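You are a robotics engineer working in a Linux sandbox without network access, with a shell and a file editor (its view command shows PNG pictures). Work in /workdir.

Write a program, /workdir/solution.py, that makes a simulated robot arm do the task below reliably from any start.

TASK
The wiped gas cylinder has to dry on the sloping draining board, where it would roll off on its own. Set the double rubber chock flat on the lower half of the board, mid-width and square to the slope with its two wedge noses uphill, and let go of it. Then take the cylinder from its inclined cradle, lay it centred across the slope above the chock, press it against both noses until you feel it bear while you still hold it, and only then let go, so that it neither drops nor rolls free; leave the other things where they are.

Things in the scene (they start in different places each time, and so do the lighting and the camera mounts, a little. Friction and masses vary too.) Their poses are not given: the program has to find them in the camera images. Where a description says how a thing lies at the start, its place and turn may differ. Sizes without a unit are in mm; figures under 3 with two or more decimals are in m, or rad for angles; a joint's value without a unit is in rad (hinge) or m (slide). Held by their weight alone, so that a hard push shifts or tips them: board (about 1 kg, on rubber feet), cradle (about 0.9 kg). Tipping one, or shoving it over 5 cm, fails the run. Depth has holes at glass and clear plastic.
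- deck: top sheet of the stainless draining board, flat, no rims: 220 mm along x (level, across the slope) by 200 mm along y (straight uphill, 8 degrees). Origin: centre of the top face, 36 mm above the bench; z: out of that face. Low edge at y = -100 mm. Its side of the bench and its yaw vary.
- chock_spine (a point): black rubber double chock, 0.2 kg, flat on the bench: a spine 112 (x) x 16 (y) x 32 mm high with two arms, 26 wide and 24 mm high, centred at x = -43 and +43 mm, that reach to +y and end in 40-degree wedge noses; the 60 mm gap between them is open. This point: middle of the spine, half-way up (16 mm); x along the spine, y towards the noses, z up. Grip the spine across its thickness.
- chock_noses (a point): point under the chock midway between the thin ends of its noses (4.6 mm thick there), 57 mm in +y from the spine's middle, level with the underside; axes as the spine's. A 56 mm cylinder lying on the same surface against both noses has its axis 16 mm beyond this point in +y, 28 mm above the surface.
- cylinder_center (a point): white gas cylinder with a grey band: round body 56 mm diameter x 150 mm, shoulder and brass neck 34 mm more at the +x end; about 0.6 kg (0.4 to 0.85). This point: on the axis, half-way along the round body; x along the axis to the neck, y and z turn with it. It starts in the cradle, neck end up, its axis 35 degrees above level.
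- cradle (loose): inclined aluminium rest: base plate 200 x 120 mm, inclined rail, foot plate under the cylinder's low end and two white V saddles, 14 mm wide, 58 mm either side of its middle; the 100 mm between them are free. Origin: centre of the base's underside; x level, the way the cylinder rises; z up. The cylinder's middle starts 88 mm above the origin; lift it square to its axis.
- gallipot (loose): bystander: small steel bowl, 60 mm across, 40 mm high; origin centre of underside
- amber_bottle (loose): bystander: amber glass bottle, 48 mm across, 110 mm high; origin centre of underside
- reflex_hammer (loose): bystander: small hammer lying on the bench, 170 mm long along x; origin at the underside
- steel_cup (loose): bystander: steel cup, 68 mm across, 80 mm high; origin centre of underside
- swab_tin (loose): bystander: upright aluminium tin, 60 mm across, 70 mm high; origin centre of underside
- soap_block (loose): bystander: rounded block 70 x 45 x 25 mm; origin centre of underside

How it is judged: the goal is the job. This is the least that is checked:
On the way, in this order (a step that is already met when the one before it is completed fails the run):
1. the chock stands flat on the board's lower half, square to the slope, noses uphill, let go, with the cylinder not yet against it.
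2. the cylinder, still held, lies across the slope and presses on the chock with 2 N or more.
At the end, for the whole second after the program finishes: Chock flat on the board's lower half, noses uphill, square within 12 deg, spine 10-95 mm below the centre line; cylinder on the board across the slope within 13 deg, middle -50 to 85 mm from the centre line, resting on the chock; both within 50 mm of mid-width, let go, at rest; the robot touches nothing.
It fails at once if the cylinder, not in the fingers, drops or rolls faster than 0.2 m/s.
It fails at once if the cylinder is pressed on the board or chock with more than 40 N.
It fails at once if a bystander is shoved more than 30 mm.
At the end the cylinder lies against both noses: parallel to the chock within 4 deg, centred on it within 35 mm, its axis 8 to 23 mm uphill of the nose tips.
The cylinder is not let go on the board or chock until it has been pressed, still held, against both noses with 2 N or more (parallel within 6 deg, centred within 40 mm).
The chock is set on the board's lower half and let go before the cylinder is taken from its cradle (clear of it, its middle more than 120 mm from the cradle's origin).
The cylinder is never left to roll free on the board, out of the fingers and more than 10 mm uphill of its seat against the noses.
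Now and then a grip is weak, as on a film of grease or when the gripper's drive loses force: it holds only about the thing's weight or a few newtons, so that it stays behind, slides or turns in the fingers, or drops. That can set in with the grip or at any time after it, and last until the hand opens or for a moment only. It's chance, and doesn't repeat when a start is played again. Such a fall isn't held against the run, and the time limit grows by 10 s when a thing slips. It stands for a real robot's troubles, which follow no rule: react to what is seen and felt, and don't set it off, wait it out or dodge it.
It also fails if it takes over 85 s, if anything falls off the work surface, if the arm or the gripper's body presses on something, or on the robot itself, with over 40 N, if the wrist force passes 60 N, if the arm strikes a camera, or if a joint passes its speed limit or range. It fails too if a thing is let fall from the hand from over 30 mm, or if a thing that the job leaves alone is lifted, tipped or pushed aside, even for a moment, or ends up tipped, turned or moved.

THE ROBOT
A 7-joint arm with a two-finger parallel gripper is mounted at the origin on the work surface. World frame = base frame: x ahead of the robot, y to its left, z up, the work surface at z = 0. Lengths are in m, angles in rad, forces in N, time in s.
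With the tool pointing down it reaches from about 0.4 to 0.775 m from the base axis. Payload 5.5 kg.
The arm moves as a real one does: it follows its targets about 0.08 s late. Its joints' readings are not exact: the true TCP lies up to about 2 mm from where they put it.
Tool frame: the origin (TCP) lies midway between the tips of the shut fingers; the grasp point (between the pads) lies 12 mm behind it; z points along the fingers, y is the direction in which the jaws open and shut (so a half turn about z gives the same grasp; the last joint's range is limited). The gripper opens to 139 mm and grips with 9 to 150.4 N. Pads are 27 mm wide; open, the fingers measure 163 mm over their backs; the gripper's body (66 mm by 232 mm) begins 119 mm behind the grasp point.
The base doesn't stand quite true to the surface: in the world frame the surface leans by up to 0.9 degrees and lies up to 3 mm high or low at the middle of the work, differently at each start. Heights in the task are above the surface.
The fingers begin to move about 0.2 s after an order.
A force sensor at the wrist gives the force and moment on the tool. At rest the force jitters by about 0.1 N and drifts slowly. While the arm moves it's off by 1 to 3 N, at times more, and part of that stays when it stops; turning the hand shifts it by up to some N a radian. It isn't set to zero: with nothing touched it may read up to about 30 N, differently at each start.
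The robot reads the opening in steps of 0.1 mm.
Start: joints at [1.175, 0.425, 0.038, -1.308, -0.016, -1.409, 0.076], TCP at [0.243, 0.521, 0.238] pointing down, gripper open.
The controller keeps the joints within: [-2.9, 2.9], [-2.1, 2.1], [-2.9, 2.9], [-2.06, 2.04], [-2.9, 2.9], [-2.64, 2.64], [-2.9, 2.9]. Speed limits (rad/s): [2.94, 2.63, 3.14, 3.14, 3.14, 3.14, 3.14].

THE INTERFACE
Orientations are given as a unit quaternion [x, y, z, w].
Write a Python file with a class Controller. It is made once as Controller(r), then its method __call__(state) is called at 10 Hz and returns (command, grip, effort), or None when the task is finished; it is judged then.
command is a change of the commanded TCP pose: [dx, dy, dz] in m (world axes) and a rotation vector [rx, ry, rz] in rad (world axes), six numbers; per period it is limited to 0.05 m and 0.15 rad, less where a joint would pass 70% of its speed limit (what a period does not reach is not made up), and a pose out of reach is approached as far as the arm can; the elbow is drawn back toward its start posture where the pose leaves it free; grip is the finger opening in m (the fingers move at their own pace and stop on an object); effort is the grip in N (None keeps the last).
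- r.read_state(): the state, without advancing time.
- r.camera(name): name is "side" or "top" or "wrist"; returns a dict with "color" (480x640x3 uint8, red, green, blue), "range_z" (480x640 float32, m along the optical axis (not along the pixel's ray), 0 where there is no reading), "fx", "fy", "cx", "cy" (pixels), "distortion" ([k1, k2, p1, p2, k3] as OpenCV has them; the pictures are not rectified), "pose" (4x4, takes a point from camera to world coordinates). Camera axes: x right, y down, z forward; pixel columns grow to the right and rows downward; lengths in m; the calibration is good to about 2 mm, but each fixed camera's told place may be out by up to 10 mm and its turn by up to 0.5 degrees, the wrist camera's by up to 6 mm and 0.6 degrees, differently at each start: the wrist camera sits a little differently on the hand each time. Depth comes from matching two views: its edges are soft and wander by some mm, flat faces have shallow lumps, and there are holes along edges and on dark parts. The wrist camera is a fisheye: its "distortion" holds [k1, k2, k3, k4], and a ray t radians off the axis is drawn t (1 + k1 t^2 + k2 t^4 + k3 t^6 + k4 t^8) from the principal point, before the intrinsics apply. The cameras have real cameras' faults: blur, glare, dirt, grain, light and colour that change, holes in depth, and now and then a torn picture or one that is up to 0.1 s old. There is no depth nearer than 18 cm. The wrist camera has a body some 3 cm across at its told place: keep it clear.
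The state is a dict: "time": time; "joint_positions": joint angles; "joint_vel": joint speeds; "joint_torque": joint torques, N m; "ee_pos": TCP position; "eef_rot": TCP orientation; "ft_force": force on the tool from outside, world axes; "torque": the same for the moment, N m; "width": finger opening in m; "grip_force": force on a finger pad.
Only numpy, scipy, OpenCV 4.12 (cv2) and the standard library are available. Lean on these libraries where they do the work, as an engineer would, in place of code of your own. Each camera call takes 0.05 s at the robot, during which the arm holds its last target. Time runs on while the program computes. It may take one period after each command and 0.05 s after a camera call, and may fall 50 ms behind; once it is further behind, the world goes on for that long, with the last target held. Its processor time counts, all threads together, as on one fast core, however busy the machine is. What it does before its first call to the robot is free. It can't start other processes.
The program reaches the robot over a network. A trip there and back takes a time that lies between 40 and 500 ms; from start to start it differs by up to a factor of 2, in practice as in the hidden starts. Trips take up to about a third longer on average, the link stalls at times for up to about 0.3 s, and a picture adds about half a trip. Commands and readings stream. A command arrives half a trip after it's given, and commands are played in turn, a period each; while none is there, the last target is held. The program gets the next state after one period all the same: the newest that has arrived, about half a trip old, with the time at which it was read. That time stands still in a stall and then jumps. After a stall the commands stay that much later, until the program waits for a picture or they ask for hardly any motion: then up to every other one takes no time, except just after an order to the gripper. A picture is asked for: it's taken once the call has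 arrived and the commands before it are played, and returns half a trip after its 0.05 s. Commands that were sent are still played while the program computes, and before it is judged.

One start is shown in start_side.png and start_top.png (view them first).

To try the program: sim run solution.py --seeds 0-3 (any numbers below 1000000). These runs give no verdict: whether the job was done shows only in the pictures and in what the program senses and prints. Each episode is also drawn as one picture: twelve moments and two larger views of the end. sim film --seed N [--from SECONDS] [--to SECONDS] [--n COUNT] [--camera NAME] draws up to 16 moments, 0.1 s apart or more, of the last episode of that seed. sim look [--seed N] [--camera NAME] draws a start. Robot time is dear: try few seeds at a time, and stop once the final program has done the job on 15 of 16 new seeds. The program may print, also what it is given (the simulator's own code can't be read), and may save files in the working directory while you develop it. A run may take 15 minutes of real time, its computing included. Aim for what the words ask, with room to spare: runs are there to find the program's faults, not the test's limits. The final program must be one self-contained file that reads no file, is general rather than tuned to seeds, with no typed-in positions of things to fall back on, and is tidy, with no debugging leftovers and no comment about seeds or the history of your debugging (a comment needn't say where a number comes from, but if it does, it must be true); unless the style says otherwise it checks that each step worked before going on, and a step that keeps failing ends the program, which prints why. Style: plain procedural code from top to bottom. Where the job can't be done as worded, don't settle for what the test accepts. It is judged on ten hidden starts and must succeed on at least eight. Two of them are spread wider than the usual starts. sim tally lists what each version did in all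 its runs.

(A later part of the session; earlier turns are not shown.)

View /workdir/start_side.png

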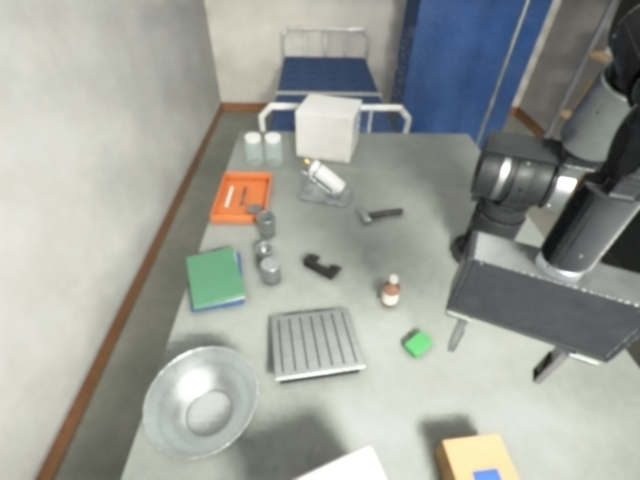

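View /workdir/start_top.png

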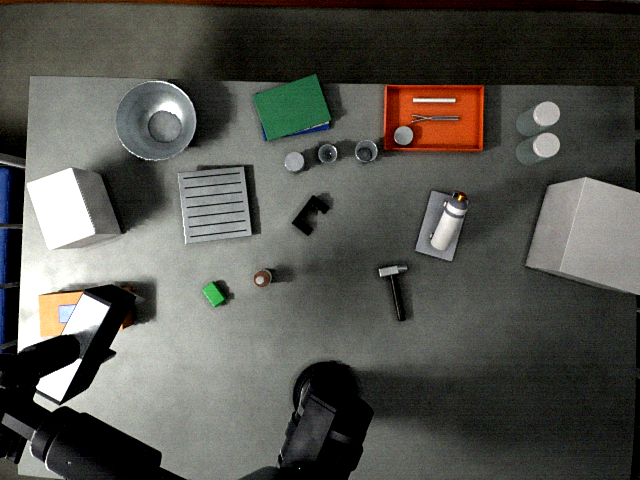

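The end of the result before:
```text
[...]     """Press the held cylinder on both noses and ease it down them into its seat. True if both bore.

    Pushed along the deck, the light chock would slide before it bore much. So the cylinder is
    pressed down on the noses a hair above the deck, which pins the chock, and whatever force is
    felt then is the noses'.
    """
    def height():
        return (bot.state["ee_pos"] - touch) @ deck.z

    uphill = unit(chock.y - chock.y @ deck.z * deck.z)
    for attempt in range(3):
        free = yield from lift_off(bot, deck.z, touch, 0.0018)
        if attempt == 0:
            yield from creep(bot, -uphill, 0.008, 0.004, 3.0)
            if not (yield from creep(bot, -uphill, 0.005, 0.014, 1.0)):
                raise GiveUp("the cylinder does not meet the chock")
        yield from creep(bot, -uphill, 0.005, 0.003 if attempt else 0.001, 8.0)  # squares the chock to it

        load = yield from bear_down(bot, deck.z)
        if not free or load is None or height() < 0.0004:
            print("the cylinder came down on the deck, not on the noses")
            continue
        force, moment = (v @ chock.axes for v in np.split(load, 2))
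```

```bash
cd /workdir; sim run solution.py --seeds 100-103 | grep -v 'printed:'; sim run solution.py --seeds 104-107 | grep -v 'printed:'; sim tally | tail -2
```

```text
seed 100: ran (49.53 s, 2.12 s of it while the program computed)
  peaks (forces smoothed over 0.04 s; joint_speed as a share of its limit): {'wrist_N': 15.58, 'joint_speed': 0.5}
    the noses bear 12.7 N, -1 mm off the chock's middle
    done: the cylinder rests against the chock
seed 101: ran (50.33 s, 2.11 s of it while the program computed)
  peaks (forces smoothed over 0.04 s; joint_speed as a share of its limit): {'wrist_N': 15.78, 'joint_speed': 0.69}
    the noses bear 7.1 N, 9 mm off the chock's middle
    done: the cylinder rests against the chock
seed 102: ran (48.0 s, 2.08 s of it while the program computed)
  peaks (forces smoothed over 0.04 s; joint_speed as a share of its limit): {'wrist_N': 18.61, 'joint_speed': 0.49}
    the noses bear 10.2 N, -3 mm off the chock's middle
    done: the cylinder rests against the chock
seed 103: ran (56.98 s, 2.1 s of it while the program computed)
  peaks (forces smoothed over 0.04 s; joint_speed as a share of its limit): {'wrist_N': 14.94, 'joint_speed': 0.5}
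    the noses bear 7.9 N, -4 mm off the chock's middle
    done: the cylinder rests against the chock
seed 100 drawn, picture: /workdir/pics/film_46_100.png
seed 101 drawn, picture: /workdir/pics/film_46_101.png
seed 102 drawn, picture: /workdir/pics/film_46_102.png
seed 103 drawn, picture: /workdir/pics/film_46_103.png
4 run
seed 104: ran (51.69 s, 2.13 s of it while the program computed)
  peaks (forces smoothed over 0.04 s; joint_speed as a share of its limit): {'wrist_N': 16.74, 'joint_speed': 0.46}
    the noses bear 11.2 N, 2 mm off the chock's middle
    done: the cylinder rests against the chock
seed 105: ran (54.65 s, 2.11 s of it while the program computed)
  peaks (forces smoothed over 0.04 s; joint_speed as a share of its limit): {'wrist_N': 17.23, 'joint_speed': 0.46}
    the chock slipped from the fingers
    the chock is not in its place yet
    the noses bear 10.6 N, 11 mm off the chock's middle
    done: the cylinder rests against the chock
seed 106: ran (52.57 s, 2.17 s of it while the program computed)
  peaks (forces smoothed over 0.04 s; joint_speed as a share of its limit): {'wrist_N': 21.48, 'joint_speed': 0.4}
    the noses bear 9.1 N, 3 mm off the chock's middle
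    done: the cylinder rests against the chock
seed 107: ran (51.98 s, 2.09 s of it while the program computed)
  peaks (forces smoothed over 0.04 s; joint_speed as a share of its limit): {'wrist_N': 9.84, 'joint_speed': 0.5}
    the noses bear 9.8 N, -9 mm off the chock's middle
    done: the cylinder rests against the chock
seed 104 drawn, picture: /workdir/pics/film_50_104.png
seed 105 drawn, picture: /workdir/pics/film_50_105.png
seed 106 drawn, picture: /workdir/pics/film_50_106.png
seed 107 drawn, picture: /workdir/pics/film_50_107.png
4 run
version 12, dev/exp.py: 3 runs, on seeds 0,5,10; peak wrist force 9 N, highest fall 146 mm, largest shift of a thing to be left alone 68 mm
version 13, solution.py as it stands: 8 runs, on seeds 100-107; peak wrist force 22 N, highest fall 0 mm, largest shift of a thing to be left alone 3 mm
```

```bash
cd /workdir; sim run solution.py --seeds 108-111 | grep -v 'printed:\|drawn'; sim run solution.py --seeds 112-115 | grep -v 'printed:\|drawn'; sim tally | tail -5
python3 - <<'E'
import cv2,glob,numpy as np
ims=[]
for s in range(100,116):
    im=cv2.imread(glob.glob(f'pics/film_*_{s}.png')[0])[675:975,60:540].copy(); cv2.putText(im,str(s),(5,290),0,.7,(0,255,255),2); ims.append(im)
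cv2.imwrite('pics/ends.png',np.vstack([np.hstack(ims[i:i+4]) for i in range(0,16,4)]))
E
```

View /workdir/pics/ends.png

```text
seed 108: ran (46.35 s, 2.14 s of it while the program computed)
  peaks (forces smoothed over 0.04 s; joint_speed as a share of its limit): {'wrist_N': 18.59, 'joint_speed': 0.52}
    the noses bear 8.5 N, 2 mm off the chock's middle
    done: the cylinder rests against the chock
seed 109: stopped at 49.48 s: the arm or the gripper's body pressed on something with over 40 N (49.48 s, 1.72 s of it while the program computed)
  peaks (forces smoothed over 0.04 s; joint_speed as a share of its limit): {'wrist_N': 42.65, 'joint_speed': 0.71}
    the noses bear 12.2 N, -0 mm off the chock's middle
seed 110: ran (56.52 s, 2.12 s of it while the program computed)
  peaks (forces smoothed over 0.04 s; joint_speed as a share of its limit): {'wrist_N': 16.23, 'joint_speed': 0.52}
    the noses bear 6.9 N, 8 mm off the chock's middle
    done: the cylinder rests against the chock
seed 111: ran (49.82 s, 2.07 s of it while the program computed)
  peaks (forces smoothed over 0.04 s; joint_speed as a share of its limit): {'wrist_N': 19.92, 'joint_speed': 0.47}
    the noses bear 10.7 N, 4 mm off the chock's middle
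    done: the cylinder rests against the chock
4 run
seed 112: ran (54.23 s, 2.08 s of it while the program computed)
  peaks (forces smoothed over 0.04 s; joint_speed as a share of its limit): {'wrist_N': 11.89, 'joint_speed': 0.55}
    the noses bear 10.8 N, 7 mm off the chock's middle
    done: the cylinder rests against the chock
seed 113: ran (48.36 s, 2.12 s of it while the program computed)
  peaks (forces smoothed over 0.04 s; joint_speed as a share of its limit): {'wrist_N': 11.23, 'joint_speed': 0.37}
    the noses bear 7.6 N, 10 mm off the chock's middle
    done: the cylinder rests against the chock
seed 114: ran (56.88 s, 2.12 s of it while the program computed)
  peaks (forces smoothed over 0.04 s; joint_speed as a share of its limit): {'wrist_N': 17.09, 'joint_speed': 0.55}
    the noses bear 6.3 N, -7 mm off the chock's middle
    done: the cylinder rests against the chock
seed 115: ran (54.38 s, 2.12 s of it while the program computed)
  peaks (forces smoothed over 0.04 s; joint_speed as a share of its limit): {'wrist_N': 15.56, 'joint_speed': 0.56}
    the noses bear 7.8 N, -9 mm off the chock's middle
    done: the cylinder rests against the chock
4 run
version 9, dev/exp.py: 2 runs, on seeds 0,10; peak wrist force 51 N, highest fall 141 mm, largest shift of a thing to be left alone 178 mm
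version 10, dev/exp.py: 1 runs, on seeds 2; peak wrist force 10 N, highest fall 34 mm, largest shift of a thing to be left alone 2 mm
version 11, dev/exp.py: 1 runs, on seeds 3; peak wrist force 22 N, highest fall 0 mm, largest shift of a thing to be left alone 2 mm
version 12, dev/exp.py: 3 runs, on seeds 0,5,10; peak wrist force 9 N, highest fall 146 mm, largest shift of a thing to be left alone 68 mm
version 13, solution.py as it stands: 16 runs, on seeds 100-115; peak wrist force 43 N, highest fall 0 mm, largest shift of a thing to be left alone 3 mm
```

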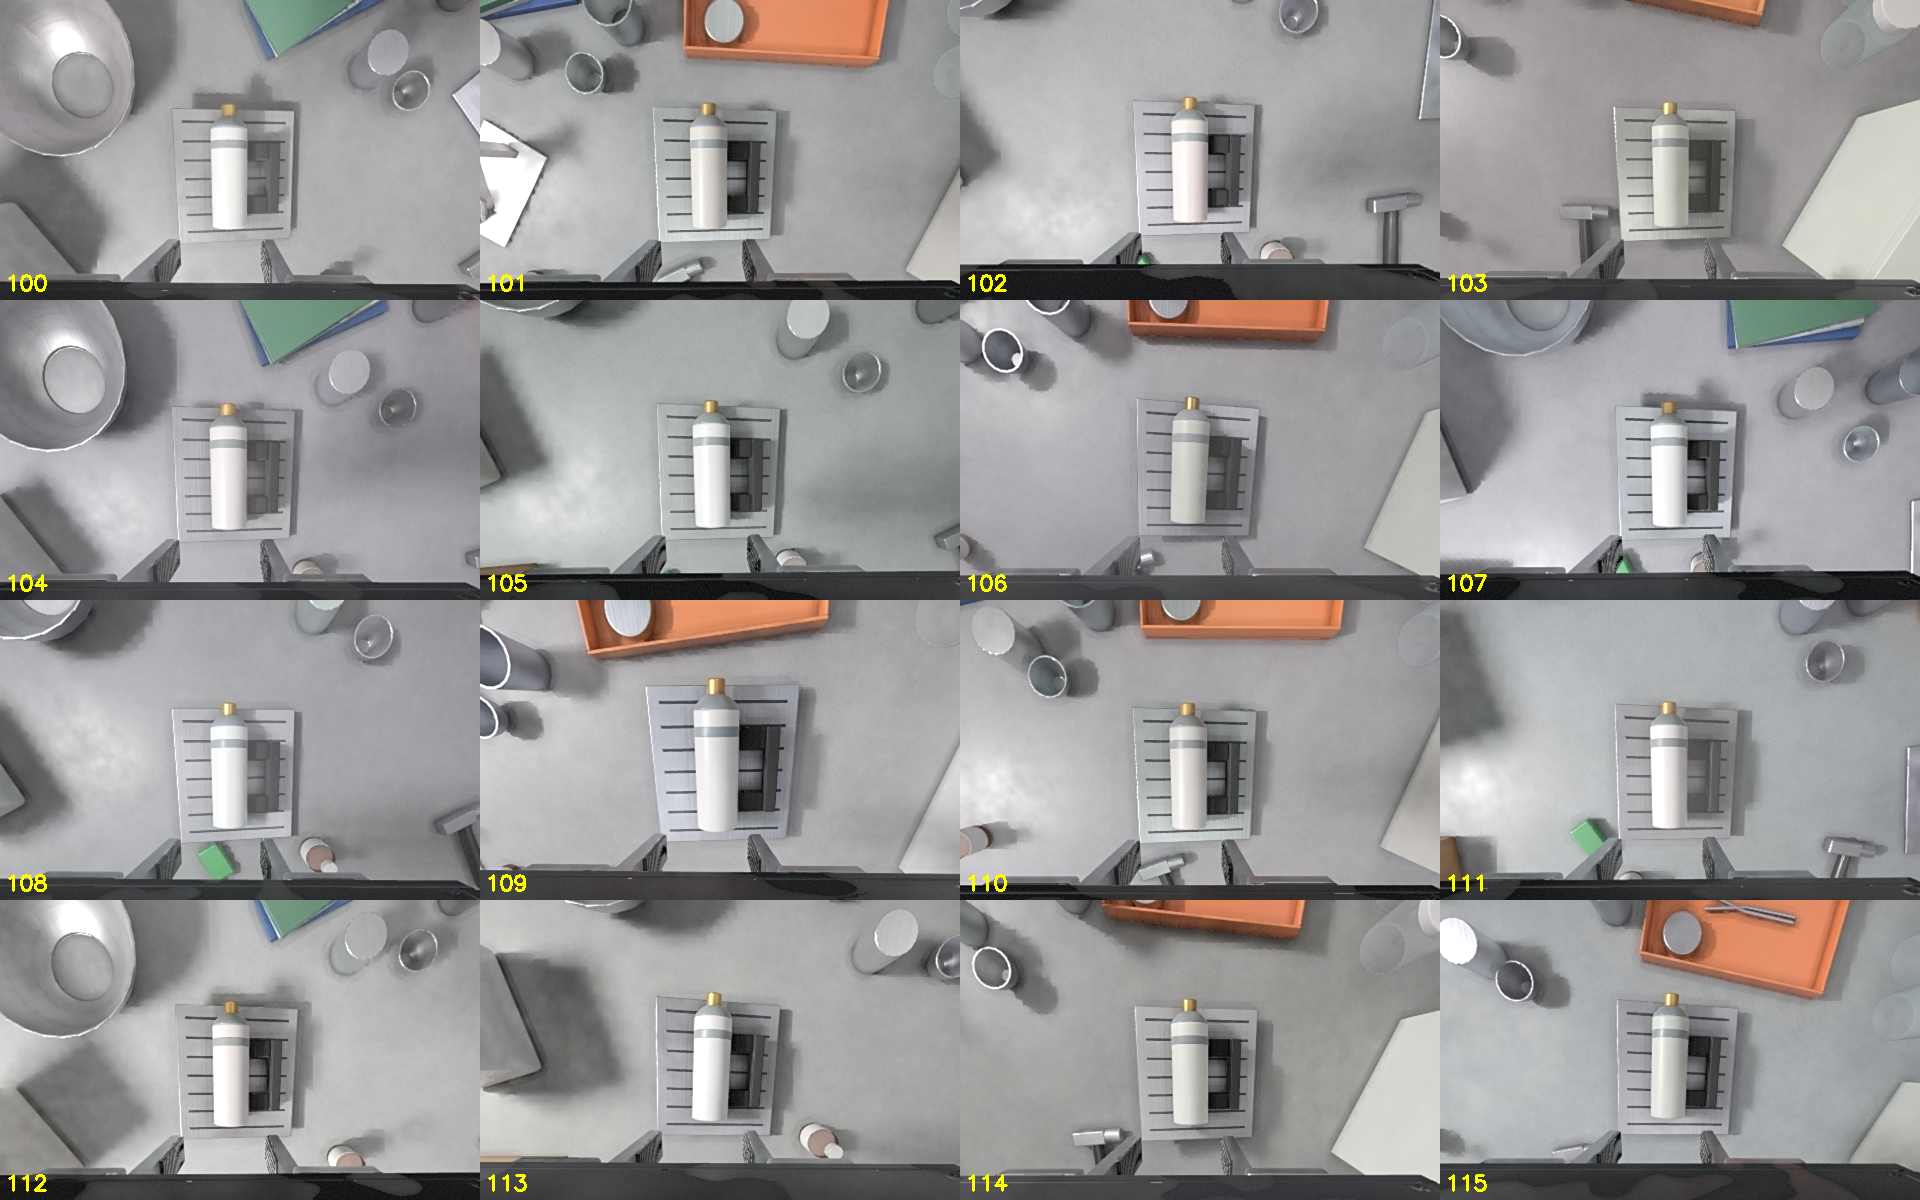

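```bash
cd /workdir; ls pics/film_*_109.png; cp pics/film_*_109.png pics/f.png; sim film --seed 109 --from 47.8 --to 49.5 --n 6 --camera side
```

View /workdir/pics/f.png

```text
pics/film_54_109.png
picture: /workdir/pics/part_2_109.png
```

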